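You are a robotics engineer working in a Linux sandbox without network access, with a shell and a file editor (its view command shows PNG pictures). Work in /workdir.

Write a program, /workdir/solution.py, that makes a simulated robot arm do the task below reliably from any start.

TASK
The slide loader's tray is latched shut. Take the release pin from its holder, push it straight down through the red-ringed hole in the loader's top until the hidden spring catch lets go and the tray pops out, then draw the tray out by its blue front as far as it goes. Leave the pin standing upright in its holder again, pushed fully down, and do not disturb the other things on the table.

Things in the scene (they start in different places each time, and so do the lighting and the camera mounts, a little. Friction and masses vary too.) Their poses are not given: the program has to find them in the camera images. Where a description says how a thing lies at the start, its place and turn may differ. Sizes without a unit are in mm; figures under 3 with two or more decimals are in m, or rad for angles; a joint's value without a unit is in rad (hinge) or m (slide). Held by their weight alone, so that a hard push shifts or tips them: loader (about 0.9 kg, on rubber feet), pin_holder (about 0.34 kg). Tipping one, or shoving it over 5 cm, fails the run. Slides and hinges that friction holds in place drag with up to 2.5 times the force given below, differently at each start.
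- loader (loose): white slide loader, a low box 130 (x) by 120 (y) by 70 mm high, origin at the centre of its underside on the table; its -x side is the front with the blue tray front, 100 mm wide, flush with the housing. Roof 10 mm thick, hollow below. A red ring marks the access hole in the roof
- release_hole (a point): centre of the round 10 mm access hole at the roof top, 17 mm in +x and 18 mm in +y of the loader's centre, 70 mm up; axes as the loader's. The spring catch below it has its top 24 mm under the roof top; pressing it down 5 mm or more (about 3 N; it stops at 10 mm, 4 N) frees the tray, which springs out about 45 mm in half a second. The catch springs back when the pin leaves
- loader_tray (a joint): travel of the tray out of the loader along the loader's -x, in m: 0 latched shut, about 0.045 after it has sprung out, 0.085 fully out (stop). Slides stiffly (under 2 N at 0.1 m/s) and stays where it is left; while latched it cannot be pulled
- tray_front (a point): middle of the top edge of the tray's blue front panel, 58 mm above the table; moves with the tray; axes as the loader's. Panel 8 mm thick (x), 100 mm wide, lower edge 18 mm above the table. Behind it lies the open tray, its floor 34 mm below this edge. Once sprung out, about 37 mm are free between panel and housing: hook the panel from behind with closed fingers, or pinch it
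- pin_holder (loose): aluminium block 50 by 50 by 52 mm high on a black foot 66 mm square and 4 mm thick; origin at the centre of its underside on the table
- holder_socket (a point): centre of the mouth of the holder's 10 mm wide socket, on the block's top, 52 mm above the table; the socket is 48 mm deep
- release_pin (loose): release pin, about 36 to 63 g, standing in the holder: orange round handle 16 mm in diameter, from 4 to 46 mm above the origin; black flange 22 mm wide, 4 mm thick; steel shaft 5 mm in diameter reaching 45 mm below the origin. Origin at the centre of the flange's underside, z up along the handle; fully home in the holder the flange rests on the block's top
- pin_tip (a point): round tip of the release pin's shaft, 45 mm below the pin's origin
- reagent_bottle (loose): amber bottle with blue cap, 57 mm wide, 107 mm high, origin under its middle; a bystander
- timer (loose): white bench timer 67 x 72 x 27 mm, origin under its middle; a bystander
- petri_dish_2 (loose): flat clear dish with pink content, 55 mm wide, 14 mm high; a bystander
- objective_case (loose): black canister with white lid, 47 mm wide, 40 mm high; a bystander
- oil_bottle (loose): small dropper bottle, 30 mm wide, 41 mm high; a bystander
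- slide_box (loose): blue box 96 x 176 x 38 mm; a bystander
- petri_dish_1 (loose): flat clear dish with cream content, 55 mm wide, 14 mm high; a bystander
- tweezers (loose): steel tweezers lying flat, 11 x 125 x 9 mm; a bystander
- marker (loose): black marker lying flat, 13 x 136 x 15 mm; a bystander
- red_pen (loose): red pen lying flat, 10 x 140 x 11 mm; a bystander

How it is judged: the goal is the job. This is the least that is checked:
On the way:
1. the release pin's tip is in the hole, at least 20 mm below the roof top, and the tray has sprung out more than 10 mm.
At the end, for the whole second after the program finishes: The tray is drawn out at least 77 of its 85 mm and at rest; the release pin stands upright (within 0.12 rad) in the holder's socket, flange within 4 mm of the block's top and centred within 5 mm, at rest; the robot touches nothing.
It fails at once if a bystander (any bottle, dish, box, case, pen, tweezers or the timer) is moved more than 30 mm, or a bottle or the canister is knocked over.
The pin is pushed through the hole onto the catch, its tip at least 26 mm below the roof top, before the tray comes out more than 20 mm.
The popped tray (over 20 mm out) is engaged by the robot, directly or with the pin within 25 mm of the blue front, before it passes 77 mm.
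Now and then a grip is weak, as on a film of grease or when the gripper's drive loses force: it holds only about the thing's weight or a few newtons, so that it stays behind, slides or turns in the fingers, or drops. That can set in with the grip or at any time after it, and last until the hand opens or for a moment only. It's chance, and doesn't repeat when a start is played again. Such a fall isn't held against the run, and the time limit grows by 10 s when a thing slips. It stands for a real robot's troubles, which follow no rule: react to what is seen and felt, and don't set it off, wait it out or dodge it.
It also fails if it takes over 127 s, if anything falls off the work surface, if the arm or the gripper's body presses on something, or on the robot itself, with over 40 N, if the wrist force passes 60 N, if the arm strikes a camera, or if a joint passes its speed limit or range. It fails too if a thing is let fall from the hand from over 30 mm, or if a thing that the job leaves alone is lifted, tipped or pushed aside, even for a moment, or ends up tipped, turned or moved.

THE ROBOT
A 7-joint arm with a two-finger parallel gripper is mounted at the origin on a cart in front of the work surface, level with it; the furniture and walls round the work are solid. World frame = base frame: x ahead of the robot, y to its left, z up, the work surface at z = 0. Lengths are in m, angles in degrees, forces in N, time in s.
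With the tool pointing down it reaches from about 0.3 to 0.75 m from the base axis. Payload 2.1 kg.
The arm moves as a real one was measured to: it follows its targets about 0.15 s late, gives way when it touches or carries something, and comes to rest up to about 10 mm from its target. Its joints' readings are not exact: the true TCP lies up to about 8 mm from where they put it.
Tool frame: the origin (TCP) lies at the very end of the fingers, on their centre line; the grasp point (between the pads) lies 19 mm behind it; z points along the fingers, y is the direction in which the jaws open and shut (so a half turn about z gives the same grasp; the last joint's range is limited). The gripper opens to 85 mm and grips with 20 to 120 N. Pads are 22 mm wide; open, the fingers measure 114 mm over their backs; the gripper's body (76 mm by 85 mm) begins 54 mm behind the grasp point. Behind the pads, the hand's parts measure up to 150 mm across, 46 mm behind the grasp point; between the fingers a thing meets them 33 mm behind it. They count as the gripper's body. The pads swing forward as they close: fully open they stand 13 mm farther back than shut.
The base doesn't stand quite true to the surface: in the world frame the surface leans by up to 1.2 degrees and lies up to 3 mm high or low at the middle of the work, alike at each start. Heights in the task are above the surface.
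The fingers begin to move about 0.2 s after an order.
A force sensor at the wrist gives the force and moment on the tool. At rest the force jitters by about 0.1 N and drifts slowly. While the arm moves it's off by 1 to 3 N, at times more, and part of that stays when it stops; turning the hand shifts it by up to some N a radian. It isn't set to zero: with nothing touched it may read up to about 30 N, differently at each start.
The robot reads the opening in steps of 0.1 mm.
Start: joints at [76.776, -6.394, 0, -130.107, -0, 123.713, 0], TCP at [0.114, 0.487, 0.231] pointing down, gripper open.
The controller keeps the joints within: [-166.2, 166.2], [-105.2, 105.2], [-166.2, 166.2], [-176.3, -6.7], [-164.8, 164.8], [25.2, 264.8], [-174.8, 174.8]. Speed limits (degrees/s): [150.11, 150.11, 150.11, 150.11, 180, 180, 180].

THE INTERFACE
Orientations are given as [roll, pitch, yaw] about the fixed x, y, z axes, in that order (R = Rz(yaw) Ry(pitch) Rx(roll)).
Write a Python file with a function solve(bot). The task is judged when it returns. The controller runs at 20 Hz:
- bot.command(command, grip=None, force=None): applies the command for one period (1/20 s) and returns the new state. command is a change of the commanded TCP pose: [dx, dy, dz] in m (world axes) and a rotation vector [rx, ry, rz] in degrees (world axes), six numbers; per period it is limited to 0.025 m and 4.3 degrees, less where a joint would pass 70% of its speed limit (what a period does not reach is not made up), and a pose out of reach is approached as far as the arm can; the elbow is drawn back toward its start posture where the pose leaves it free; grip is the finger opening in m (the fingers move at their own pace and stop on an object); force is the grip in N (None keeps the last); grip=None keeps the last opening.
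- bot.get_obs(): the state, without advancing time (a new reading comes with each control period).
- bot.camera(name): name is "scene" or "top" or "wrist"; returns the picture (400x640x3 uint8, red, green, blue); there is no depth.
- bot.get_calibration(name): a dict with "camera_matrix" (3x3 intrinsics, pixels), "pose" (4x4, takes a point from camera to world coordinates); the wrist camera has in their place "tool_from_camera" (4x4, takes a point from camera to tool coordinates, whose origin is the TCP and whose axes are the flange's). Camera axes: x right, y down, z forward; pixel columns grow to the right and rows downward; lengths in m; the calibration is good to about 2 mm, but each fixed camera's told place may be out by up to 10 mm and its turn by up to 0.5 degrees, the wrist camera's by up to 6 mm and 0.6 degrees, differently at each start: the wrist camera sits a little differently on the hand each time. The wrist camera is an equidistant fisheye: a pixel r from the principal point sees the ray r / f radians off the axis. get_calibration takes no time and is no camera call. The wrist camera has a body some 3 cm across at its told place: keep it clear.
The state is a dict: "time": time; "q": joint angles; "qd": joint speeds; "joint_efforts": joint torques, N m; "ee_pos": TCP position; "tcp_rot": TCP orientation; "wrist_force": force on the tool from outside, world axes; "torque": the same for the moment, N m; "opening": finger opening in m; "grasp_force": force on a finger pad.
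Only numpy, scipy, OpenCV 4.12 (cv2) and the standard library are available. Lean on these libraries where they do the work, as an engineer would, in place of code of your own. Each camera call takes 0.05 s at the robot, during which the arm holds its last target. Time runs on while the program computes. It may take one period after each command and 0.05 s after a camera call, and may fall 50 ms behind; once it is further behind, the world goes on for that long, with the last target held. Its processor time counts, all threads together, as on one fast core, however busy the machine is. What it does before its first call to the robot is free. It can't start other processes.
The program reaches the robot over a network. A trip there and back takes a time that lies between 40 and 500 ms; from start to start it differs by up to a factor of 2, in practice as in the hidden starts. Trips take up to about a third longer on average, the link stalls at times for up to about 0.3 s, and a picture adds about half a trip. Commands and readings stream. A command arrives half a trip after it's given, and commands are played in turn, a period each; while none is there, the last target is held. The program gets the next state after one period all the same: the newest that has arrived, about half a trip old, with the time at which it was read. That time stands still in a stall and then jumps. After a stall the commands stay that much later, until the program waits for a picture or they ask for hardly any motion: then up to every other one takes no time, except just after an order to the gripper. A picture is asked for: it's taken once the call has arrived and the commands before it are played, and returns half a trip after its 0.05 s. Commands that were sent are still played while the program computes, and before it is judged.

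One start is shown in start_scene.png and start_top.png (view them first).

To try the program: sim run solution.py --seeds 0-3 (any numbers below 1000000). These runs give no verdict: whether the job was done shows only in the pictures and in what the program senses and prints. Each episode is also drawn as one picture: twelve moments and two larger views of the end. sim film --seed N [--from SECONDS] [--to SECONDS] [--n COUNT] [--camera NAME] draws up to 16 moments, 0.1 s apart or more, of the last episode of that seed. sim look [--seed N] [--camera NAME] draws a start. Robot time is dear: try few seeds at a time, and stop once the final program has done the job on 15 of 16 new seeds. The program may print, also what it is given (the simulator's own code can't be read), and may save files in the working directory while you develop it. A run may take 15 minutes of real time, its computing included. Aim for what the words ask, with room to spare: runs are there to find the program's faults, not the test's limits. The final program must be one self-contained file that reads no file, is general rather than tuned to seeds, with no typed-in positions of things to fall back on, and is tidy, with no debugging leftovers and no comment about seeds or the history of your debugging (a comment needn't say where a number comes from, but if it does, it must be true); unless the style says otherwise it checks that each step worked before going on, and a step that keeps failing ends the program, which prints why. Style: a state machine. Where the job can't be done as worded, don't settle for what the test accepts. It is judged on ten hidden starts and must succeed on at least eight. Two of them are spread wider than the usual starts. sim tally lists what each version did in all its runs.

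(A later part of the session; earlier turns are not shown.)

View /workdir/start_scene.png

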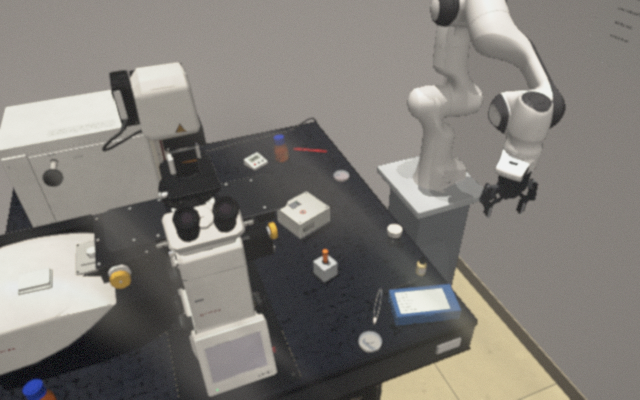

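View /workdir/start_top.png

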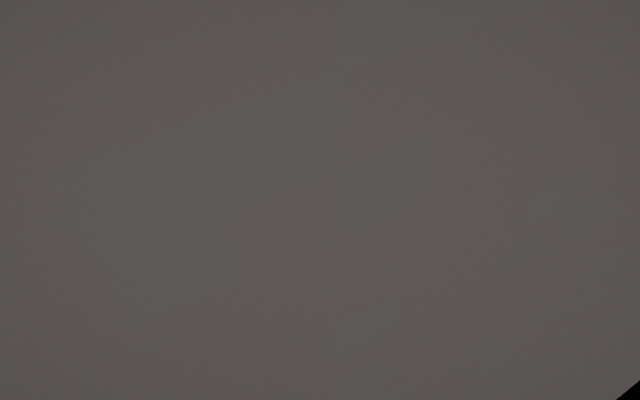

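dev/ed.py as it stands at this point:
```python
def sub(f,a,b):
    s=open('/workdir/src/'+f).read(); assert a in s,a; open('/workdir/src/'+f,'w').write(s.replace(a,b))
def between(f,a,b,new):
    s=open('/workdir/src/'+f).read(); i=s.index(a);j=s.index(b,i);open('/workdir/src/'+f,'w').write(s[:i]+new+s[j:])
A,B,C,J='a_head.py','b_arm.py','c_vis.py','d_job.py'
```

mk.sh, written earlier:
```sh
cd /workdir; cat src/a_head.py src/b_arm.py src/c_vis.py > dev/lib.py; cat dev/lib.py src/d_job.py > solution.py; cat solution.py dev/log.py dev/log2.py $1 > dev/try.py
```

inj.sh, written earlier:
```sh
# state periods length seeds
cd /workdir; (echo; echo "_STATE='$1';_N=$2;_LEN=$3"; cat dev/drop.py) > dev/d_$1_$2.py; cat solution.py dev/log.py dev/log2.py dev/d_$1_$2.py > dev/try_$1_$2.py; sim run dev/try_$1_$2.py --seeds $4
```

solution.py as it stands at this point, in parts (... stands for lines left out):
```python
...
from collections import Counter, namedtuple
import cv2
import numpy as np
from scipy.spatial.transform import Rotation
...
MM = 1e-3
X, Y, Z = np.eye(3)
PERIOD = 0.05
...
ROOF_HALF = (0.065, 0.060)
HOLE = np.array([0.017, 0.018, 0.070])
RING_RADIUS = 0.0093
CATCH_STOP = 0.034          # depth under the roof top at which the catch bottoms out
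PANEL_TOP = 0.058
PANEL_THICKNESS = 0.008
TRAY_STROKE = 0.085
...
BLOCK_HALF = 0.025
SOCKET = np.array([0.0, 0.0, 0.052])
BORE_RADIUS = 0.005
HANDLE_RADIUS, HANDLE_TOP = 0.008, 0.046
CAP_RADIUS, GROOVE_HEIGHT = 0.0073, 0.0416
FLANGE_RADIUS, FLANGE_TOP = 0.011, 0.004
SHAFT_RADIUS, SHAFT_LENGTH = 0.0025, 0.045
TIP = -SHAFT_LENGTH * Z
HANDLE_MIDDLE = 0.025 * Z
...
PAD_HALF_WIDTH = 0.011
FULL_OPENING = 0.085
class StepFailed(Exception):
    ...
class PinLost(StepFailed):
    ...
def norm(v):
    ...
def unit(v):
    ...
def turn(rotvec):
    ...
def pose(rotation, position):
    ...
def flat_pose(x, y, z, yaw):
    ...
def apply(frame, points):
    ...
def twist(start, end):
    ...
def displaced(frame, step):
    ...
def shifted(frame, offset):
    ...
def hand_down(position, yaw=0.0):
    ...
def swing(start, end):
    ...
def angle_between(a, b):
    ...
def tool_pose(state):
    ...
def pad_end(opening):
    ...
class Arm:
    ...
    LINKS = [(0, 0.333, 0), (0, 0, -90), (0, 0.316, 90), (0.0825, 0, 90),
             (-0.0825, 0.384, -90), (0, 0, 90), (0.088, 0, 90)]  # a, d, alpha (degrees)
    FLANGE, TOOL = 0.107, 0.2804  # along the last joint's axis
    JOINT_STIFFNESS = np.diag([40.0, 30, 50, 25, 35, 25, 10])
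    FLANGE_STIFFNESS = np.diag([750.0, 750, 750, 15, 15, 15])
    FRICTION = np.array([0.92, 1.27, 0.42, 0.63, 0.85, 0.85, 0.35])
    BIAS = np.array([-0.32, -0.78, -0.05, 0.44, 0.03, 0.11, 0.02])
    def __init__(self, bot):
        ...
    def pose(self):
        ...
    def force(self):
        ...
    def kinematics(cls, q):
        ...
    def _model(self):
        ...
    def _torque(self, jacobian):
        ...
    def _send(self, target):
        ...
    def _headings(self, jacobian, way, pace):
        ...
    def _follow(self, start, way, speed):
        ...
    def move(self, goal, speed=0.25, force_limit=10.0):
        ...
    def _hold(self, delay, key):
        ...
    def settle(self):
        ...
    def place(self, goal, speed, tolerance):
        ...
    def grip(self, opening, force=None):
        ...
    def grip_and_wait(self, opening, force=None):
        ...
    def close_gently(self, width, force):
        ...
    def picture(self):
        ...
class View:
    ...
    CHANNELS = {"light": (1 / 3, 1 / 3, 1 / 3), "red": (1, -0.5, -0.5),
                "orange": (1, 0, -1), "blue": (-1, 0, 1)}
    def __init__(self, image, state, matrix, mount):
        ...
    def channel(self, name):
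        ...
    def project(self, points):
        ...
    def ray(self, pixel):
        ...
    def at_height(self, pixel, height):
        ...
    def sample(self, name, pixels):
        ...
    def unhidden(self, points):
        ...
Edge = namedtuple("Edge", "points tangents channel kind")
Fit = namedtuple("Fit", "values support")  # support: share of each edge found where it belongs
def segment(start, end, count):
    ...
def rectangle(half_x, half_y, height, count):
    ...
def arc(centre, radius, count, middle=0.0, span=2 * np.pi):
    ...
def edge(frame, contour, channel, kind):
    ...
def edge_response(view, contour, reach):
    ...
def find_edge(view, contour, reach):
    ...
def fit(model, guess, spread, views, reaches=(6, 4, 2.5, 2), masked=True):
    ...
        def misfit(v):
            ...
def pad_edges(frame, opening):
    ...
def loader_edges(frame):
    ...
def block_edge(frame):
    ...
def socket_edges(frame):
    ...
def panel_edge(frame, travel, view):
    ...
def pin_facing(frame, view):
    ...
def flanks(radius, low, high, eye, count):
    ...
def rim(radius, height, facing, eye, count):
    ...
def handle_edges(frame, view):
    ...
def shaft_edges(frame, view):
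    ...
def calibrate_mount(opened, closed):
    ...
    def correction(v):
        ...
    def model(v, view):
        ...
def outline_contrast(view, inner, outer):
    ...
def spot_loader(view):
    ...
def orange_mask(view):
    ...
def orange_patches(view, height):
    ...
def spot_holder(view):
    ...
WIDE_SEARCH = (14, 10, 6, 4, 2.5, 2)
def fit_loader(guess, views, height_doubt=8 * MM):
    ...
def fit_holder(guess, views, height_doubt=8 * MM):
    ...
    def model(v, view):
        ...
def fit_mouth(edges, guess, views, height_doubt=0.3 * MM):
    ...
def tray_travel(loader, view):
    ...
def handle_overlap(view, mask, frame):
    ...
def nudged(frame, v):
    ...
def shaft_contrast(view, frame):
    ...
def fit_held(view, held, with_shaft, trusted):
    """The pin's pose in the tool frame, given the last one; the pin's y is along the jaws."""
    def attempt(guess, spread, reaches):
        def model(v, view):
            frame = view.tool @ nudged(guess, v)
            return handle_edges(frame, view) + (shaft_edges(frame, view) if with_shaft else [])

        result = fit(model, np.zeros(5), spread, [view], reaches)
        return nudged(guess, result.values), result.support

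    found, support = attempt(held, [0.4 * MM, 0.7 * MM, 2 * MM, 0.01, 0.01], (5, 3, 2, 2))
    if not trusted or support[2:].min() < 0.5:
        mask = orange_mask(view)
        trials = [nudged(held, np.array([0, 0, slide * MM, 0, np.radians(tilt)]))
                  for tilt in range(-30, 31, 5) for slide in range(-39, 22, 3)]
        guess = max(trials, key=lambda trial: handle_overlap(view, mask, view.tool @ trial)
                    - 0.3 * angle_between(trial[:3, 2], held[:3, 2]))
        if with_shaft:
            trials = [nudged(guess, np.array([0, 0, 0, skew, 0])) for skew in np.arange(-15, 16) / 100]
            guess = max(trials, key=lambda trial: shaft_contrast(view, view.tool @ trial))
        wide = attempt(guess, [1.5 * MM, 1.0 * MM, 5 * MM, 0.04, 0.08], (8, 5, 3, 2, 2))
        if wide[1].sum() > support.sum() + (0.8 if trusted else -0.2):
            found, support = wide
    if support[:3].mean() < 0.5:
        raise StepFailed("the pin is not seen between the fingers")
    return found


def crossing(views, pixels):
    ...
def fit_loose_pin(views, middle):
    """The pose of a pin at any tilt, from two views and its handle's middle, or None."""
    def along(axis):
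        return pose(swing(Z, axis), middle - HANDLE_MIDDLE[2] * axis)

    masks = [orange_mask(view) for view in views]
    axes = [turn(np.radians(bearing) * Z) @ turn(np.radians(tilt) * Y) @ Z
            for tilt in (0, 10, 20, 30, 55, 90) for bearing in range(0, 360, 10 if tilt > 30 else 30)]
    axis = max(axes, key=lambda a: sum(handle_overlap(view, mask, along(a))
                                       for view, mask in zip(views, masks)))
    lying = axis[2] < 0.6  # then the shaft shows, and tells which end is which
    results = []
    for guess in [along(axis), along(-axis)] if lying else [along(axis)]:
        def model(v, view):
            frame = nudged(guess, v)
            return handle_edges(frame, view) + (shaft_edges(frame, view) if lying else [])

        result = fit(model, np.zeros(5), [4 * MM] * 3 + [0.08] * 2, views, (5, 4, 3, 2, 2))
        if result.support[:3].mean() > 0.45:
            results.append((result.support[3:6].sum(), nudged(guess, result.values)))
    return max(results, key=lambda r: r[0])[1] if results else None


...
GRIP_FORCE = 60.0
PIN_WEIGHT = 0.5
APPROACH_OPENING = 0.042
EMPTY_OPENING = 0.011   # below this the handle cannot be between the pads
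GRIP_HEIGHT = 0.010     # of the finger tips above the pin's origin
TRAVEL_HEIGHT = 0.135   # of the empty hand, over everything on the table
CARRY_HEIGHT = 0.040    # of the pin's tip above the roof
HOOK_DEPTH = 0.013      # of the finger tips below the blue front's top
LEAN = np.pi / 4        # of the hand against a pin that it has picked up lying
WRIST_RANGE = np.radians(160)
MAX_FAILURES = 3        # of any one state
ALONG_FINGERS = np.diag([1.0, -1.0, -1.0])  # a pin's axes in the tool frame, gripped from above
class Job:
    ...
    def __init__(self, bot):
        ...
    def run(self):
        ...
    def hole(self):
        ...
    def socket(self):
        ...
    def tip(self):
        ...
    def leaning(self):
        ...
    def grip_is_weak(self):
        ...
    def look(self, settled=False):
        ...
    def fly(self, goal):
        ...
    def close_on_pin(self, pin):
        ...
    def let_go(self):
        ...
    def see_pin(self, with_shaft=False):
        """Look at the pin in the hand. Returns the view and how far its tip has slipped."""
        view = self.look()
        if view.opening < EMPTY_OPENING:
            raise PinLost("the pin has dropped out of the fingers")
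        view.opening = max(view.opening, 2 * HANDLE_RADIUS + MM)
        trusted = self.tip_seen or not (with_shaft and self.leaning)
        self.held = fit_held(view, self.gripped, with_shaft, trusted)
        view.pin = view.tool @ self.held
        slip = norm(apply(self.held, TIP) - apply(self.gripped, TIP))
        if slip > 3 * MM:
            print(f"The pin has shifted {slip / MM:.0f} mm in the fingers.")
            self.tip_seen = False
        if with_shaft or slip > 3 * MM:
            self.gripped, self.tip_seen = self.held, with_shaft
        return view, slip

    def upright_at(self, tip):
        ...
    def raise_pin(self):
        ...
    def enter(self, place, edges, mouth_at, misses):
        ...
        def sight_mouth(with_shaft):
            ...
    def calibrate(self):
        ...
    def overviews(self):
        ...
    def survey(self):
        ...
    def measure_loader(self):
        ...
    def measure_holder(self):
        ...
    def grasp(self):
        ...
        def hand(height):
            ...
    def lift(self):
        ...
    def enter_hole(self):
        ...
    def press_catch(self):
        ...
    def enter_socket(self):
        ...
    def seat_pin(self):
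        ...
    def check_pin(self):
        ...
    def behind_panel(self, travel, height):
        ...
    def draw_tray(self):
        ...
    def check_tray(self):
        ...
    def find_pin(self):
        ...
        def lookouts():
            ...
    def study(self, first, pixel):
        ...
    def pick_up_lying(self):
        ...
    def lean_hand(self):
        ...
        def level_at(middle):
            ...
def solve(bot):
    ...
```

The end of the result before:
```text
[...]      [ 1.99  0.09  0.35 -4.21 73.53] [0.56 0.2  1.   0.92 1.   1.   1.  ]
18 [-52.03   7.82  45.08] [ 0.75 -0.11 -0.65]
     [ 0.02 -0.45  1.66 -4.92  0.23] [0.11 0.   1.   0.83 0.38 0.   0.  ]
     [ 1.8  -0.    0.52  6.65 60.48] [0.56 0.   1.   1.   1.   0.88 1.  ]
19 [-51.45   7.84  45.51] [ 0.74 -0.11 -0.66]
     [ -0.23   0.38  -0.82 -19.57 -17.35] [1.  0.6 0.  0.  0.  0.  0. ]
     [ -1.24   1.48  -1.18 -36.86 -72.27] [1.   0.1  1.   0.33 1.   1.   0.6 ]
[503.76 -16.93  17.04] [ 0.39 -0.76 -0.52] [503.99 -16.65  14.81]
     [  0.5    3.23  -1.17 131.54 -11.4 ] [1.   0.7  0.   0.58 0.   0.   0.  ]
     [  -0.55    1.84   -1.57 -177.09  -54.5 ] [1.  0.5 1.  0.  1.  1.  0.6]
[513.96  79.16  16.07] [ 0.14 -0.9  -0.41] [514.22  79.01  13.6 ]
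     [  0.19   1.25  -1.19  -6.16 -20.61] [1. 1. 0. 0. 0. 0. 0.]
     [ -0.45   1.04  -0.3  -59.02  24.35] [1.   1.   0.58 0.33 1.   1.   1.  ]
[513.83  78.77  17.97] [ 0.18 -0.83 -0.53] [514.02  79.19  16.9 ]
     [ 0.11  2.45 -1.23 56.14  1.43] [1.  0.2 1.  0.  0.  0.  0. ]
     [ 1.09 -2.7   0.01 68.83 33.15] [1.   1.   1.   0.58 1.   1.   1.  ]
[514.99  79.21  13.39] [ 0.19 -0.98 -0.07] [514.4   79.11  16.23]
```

```bash
cd /workdir; PYTHONPATH=dev python3 - <<'E'
from ed import *
sub(C,"(0, 10, 20, 30, 55, 90)","(0, 10, 20, 30, 90)")
sub(C,'''    if support[:3].mean() < 0.5:
        raise StepFailed("the pin is not seen between the fingers")
    return found
''','''    if support[:4].mean() < 0.45:
        raise StepFailed("the pin is not seen between the fingers")
    return found, with_shaft and support[4:6].min() > 0.4
''')
sub(C,'''    """The pin's pose in the tool frame, given the last one; the pin's y is along the jaws."""''','''    """The pin's pose in the tool frame, given the last one, and whether its shaft was found.

    The pin's y runs along the jaws. Unless the last pose is `trusted` and still fits, a wide
    search allows for sliding and turning in the fingers.
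    """''')
sub(J,"self.held = fit_held(view, self.gripped, with_shaft, trusted)","self.held, shaft_found = fit_held(view, self.gripped, with_shaft, trusted)")
between(J,"        if slip > 3 * MM:\n            print","        return view, slip",'''        if slip > 3 * MM and trusted:
            print(f"The pin has shifted {slip / MM:.0f} mm in the fingers.")
        if slip > 3 * MM or shaft_found:
            self.gripped, self.tip_seen = self.held, shaft_found
''')
E
sh mk.sh; (sh inj.sh enter_hole 30 8 9,11 > o1.txt &  sh inj.sh enter_socket 30 8 12,13 > o2.txt; wait); cat o1.txt o2.txt
```

```text
seed 9: ran (129.15 s, 0.58 s of it while the program computed)
  peaks (forces smoothed over 0.04 s; joint_speed as a share of its limit): {'wrist_N': 4.02, 'joint_speed': 0.7}
  printed:
    [0.0-2.2] calibrate #1 
    [2.2-5.5] survey #2 
    [5.5-11.2] measure_loader #4 L[ 527.48 -210.41    4.65  215.38]
    [11.2-16.3] measure_holder #6 H[484.87 332.27   4.84 495.07]
    [16.3-19.5] grasp #7  tip-in-tool[ 0.18  0.   54.45]
    [19.5-21.8] lift #8  tip-in-tool[ 0.27  0.75 54.04]
       INJECTED DROP 23.8583
    [21.8-26.3] enter_hole #10 L[ 527.48 -210.41    4.65  215.38] tip-in-tool[ 0.05  0.63 54.03] rel[-0.72 -0.28 41.39] F[-4.78 -3.19 -5.57]
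    enter_hole: the pin has dropped out of the fingers
    [26.3-33.4] find_pin #13  pin[519.64  19.9   15.2 ] [ 0.21 -0.98 -0.07]
    [33.4-39.8] pick_up_lying #14  tip-in-tool[-69.57   0.   -10.37]
    [39.8-45.1] lean_hand #15  tip-in-tool[-69.57   0.   -10.37]
    lean_hand: the pin has dropped out of the fingers
    [45.1-54.0] find_pin #18  pin[524.77  10.84  13.69] [ 0.22 -0.97 -0.08]
    [54.0-60.5] pick_up_lying #19  tip-in-tool[-69.5    0.   -10.56]
    [60.5-74.3] lean_hand #20  tip-in-tool[-50.99   0.    48.17]
    The pin has shifted 7 mm in the fingers.
    [74.3-85.8] enter_hole #24 L[ 524.08 -210.87    2.66  217.96] tip-in-tool[-57.36  -1.28  44.02] rel[ 1.7   2.48 -7.02] F[-0.23 -0.94  0.15]
    [85.8-89.6] press_catch #26  tip-in-tool[-57.14  -1.25  44.17] rel[  0.65   1.8  -32.63] F[-0.48 -0.45  3.09]
    [89.6-91.5] lift #27  tip-in-tool[-57.28  -1.34  44.15]
    [91.5-101.7] enter_socket #31 H[480.47 329.17   5.92 503.88] tip-in-tool[-57.26  -1.6   44.21] rel[-0.91 -0.64 -7.23] F[-0.06  0.12 -0.1 ]
    [101.7-106.5] seat_pin #33 
    [106.5-109.4] check_pin #34 H[483.88 333.11   4.95 493.81] off[ 0.06 -2.06  0.  ]
    [109.4-123.8] draw_tray #35 
    The tray is 85 mm out.
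    [123.8-127.6] check_tray #36 L[ 524.87 -211.28    4.59  200.17]
    Done: the tray is out and the pin is back in its holder.
    saved r20229_2609
seed 11: ran (98.16 s, 0.46 s of it while the program computed)
  peaks (forces smoothed over 0.04 s; joint_speed as a share of its limit): {'wrist_N': 5.15, 'joint_speed': 0.7}
  printed:
    [0.0-2.3] calibrate #1 
    [2.3-5.6] survey #2 
    [5.6-11.4] measure_loader #4 L[ 583.49 -163.52    5.18 -387.27]
    [11.4-16.3] measure_holder #6 H[ 402.63  162.46    2.85 -453.54]
    [16.3-20.3] grasp #7  tip-in-tool[-0.51  0.   54.92]
    [20.3-22.7] lift #8  tip-in-tool[ 0.02  0.45 54.82]
       INJECTED DROP 24.725
    [22.7-26.4] enter_hole #10 L[ 583.49 -163.52    5.18 -387.27] tip-in-tool[-0.19  0.38 54.73] rel[ 0.45 -1.14 40.08] F[-6.49  3.86 -4.04]
    enter_hole: the pin has dropped out of the fingers
    [26.4-33.5] find_pin #13  pin[605.7    2.55  15.29] [ 0.74  0.67 -0.05]
    [33.5-39.3] pick_up_lying #14  tip-in-tool[-70.85   0.    -8.29]
    [39.3-51.4] lean_hand #15  tip-in-tool[-50.57   0.    48.74]
    [51.4-62.0] enter_hole #19 L[ 579.35 -164.94    4.87 -381.47] tip-in-tool[-53.52  -5.34  44.74] rel[ 0.59  2.9  -7.78] F[-0.08 -0.46  0.18]
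    [62.0-67.5] press_catch #22  tip-in-tool[-53.28  -5.31  44.88] rel[ -1.15   3.01 -34.  ] F[ 0.42 -0.25  3.05]
    [67.5-69.5] lift #23  tip-in-tool[-53.47  -5.37  44.79]
    [69.5-78.2] enter_socket #27 H[ 396.82  157.95    4.25 -449.62] tip-in-tool[-53.43  -5.62  44.75] rel[ 1.26 -0.19 -9.98] F[0.   0.   0.17]
    [78.2-81.8] seat_pin #28 
    [81.8-85.1] check_pin #29 H[ 403.14  162.77    2.92 -453.99] off[ 0.29 -2.15  0.  ]
    [85.1-92.8] draw_tray #30 
    The tray is 84 mm out.
    [92.8-96.6] check_tray #31 L[ 583.69 -164.17    5.2  -387.1 ]
    Done: the tray is out and the pin is back in its holder.
    saved r20086_2606
seed 9 drawn, picture: /workdir/pics/film_23_9.png
seed 11 drawn, picture: /workdir/pics/film_23_11.png
2 run
seed 12: ran (95.28 s, 0.48 s of it while the program computed)
  peaks (forces smoothed over 0.04 s; joint_speed as a share of its limit): {'wrist_N': 7.74, 'joint_speed': 0.7}
  printed:
    [0.0-2.1] calibrate #1 
    [2.1-5.5] survey #2 
    [5.5-9.8] measure_loader #4 L[ 520.21   69.99    3.93 -273.5 ]
    [9.8-14.2] measure_holder #6 H[ 536.6  -265.38    2.13 -479.44]
    [14.2-18.2] grasp #7  tip-in-tool[-0.26  0.   55.02]
    [18.2-20.6] lift #8  tip-in-tool[ 0.42  0.27 54.74]
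    [20.6-26.7] enter_hole #12 L[ 519.31   70.92    4.36 -274.09] tip-in-tool[ 0.82  0.66 55.3 ] rel[ -0.39   0.35 -10.32] F[0.03 0.15 0.24]
    [26.7-28.8] press_catch #13  tip-in-tool[ 0.8   0.81 55.27] rel[ -0.37  -0.17 -33.77] F[-0.71 -0.26  3.86]
    [28.8-30.8] lift #14  tip-in-tool[ 0.82  0.65 55.3 ]
       INJECTED DROP 32.7583
    [30.8-34.4] enter_socket #16 H[ 536.6  -265.38    2.13 -479.44] tip-in-tool[ 0.83  0.63 55.3 ] rel[ 0.21 -0.67 60.69] F[-0.03  0.13  0.71]
    enter_socket: the pin has dropped out of the fingers
    [34.4-41.0] find_pin #19  pin[ 550.78 -150.16   14.29] [ 0.2   0.98 -0.08]
    [41.0-47.4] pick_up_lying #20  tip-in-tool[-70.41   0.   -10.55]
    [47.4-61.5] lean_hand #21  tip-in-tool[-49.7    0.    47.96]
    The pin has shifted 6 mm in the fingers.
    [61.5-72.8] enter_socket #26 H[ 540.58 -260.02    3.21 -492.51] tip-in-tool[-52.58   3.06  43.17] rel[-2.02 -1.17 -7.77] F[-0.12 -0.01  0.01]
    [72.8-78.6] seat_pin #29 
    [78.6-81.8] check_pin #30 H[ 538.3  -264.29    2.1  -479.4 ] off[0.34 0.15 0.  ]
    [81.8-90.0] draw_tray #31 
    The tray is 85 mm out.
    [90.0-93.8] check_tray #32 L[ 520.23   69.46    4.51 -273.28]
    Done: the tray is out and the pin is back in its holder.
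    saved r20057_2602
seed 13: ran (102.37 s, 0.75 s of it while the program computed)
  peaks (forces smoothed over 0.04 s; joint_speed as a share of its limit): {'wrist_N': 6.97, 'joint_speed': 0.69}
  printed:
    [0.0-2.4] calibrate #1 
    [2.4-5.7] survey #2 
    [5.7-10.6] measure_loader #4 L[ 519.74   36.9     4.28 -201.63]
    [10.6-16.1] measure_holder #6 H[ 585.33 -365.37    3.03 -609.2 ]
    [16.1-20.2] grasp #7  tip-in-tool[-0.02  0.   55.36]
    [20.2-22.7] lift #8  tip-in-tool[ 0.52  0.45 55.25]
    [22.7-29.6] enter_hole #12 L[ 519.53   37.43    4.6  -200.74] tip-in-tool[ 0.76  0.31 55.54] rel[ -0.35   0.5  -10.26] F[ 0.01  0.16 -0.24]
    [29.6-31.8] press_catch #13  tip-in-tool[ 0.73  0.41 55.5 ] rel[  0.03   0.07 -33.76] F[-0.45 -0.29  3.65]
    [31.8-33.8] lift #14  tip-in-tool[ 0.81  0.35 55.55]
       INJECTED DROP 35.85
    [33.8-37.8] enter_socket #16 H[ 585.33 -365.37    3.03 -609.2 ] tip-in-tool[ 0.77  0.32 55.55] rel[-0.34 -0.26 60.18] F[-0.09 -0.    0.41]
    enter_socket: the pin has dropped out of the fingers
    [37.8-45.0] find_pin #19  pin[ 441.03 -259.82   13.76] [ 0.16 -0.99 -0.07]
    The grip feels weak; gripping again.
    [45.0-53.9] pick_up_lying #20  tip-in-tool[-71.05   0.   -10.04]
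    [53.9-66.3] lean_hand #21  tip-in-tool[-48.07   0.    47.62]
    The pin has shifted 7 mm in the fingers.
    [66.3-79.3] enter_socket #26 H[ 591.38 -358.5     4.95 -624.96] tip-in-tool[-50.46   0.28  41.13] rel[-3.8  -0.61 -8.32] F[-0.04 -0.12  0.17]
    [79.3-85.4] seat_pin #29 
    [85.4-88.8] check_pin #30 H[ 585.12 -362.3     3.07 -614.82] off[0.9  1.13 0.  ]
    [88.8-97.0] draw_tray #31 
    The tray is 86 mm out.
    [97.0-100.8] check_tray #32 L[ 519.99   36.61    4.72 -203.7 ]
    Done: the tray is out and the pin is back in its holder.
    saved r20090_2604
seed 12 drawn, picture: /workdir/pics/film_21_12.png
seed 13 drawn, picture: /workdir/pics/film_21_13.png
2 run
```

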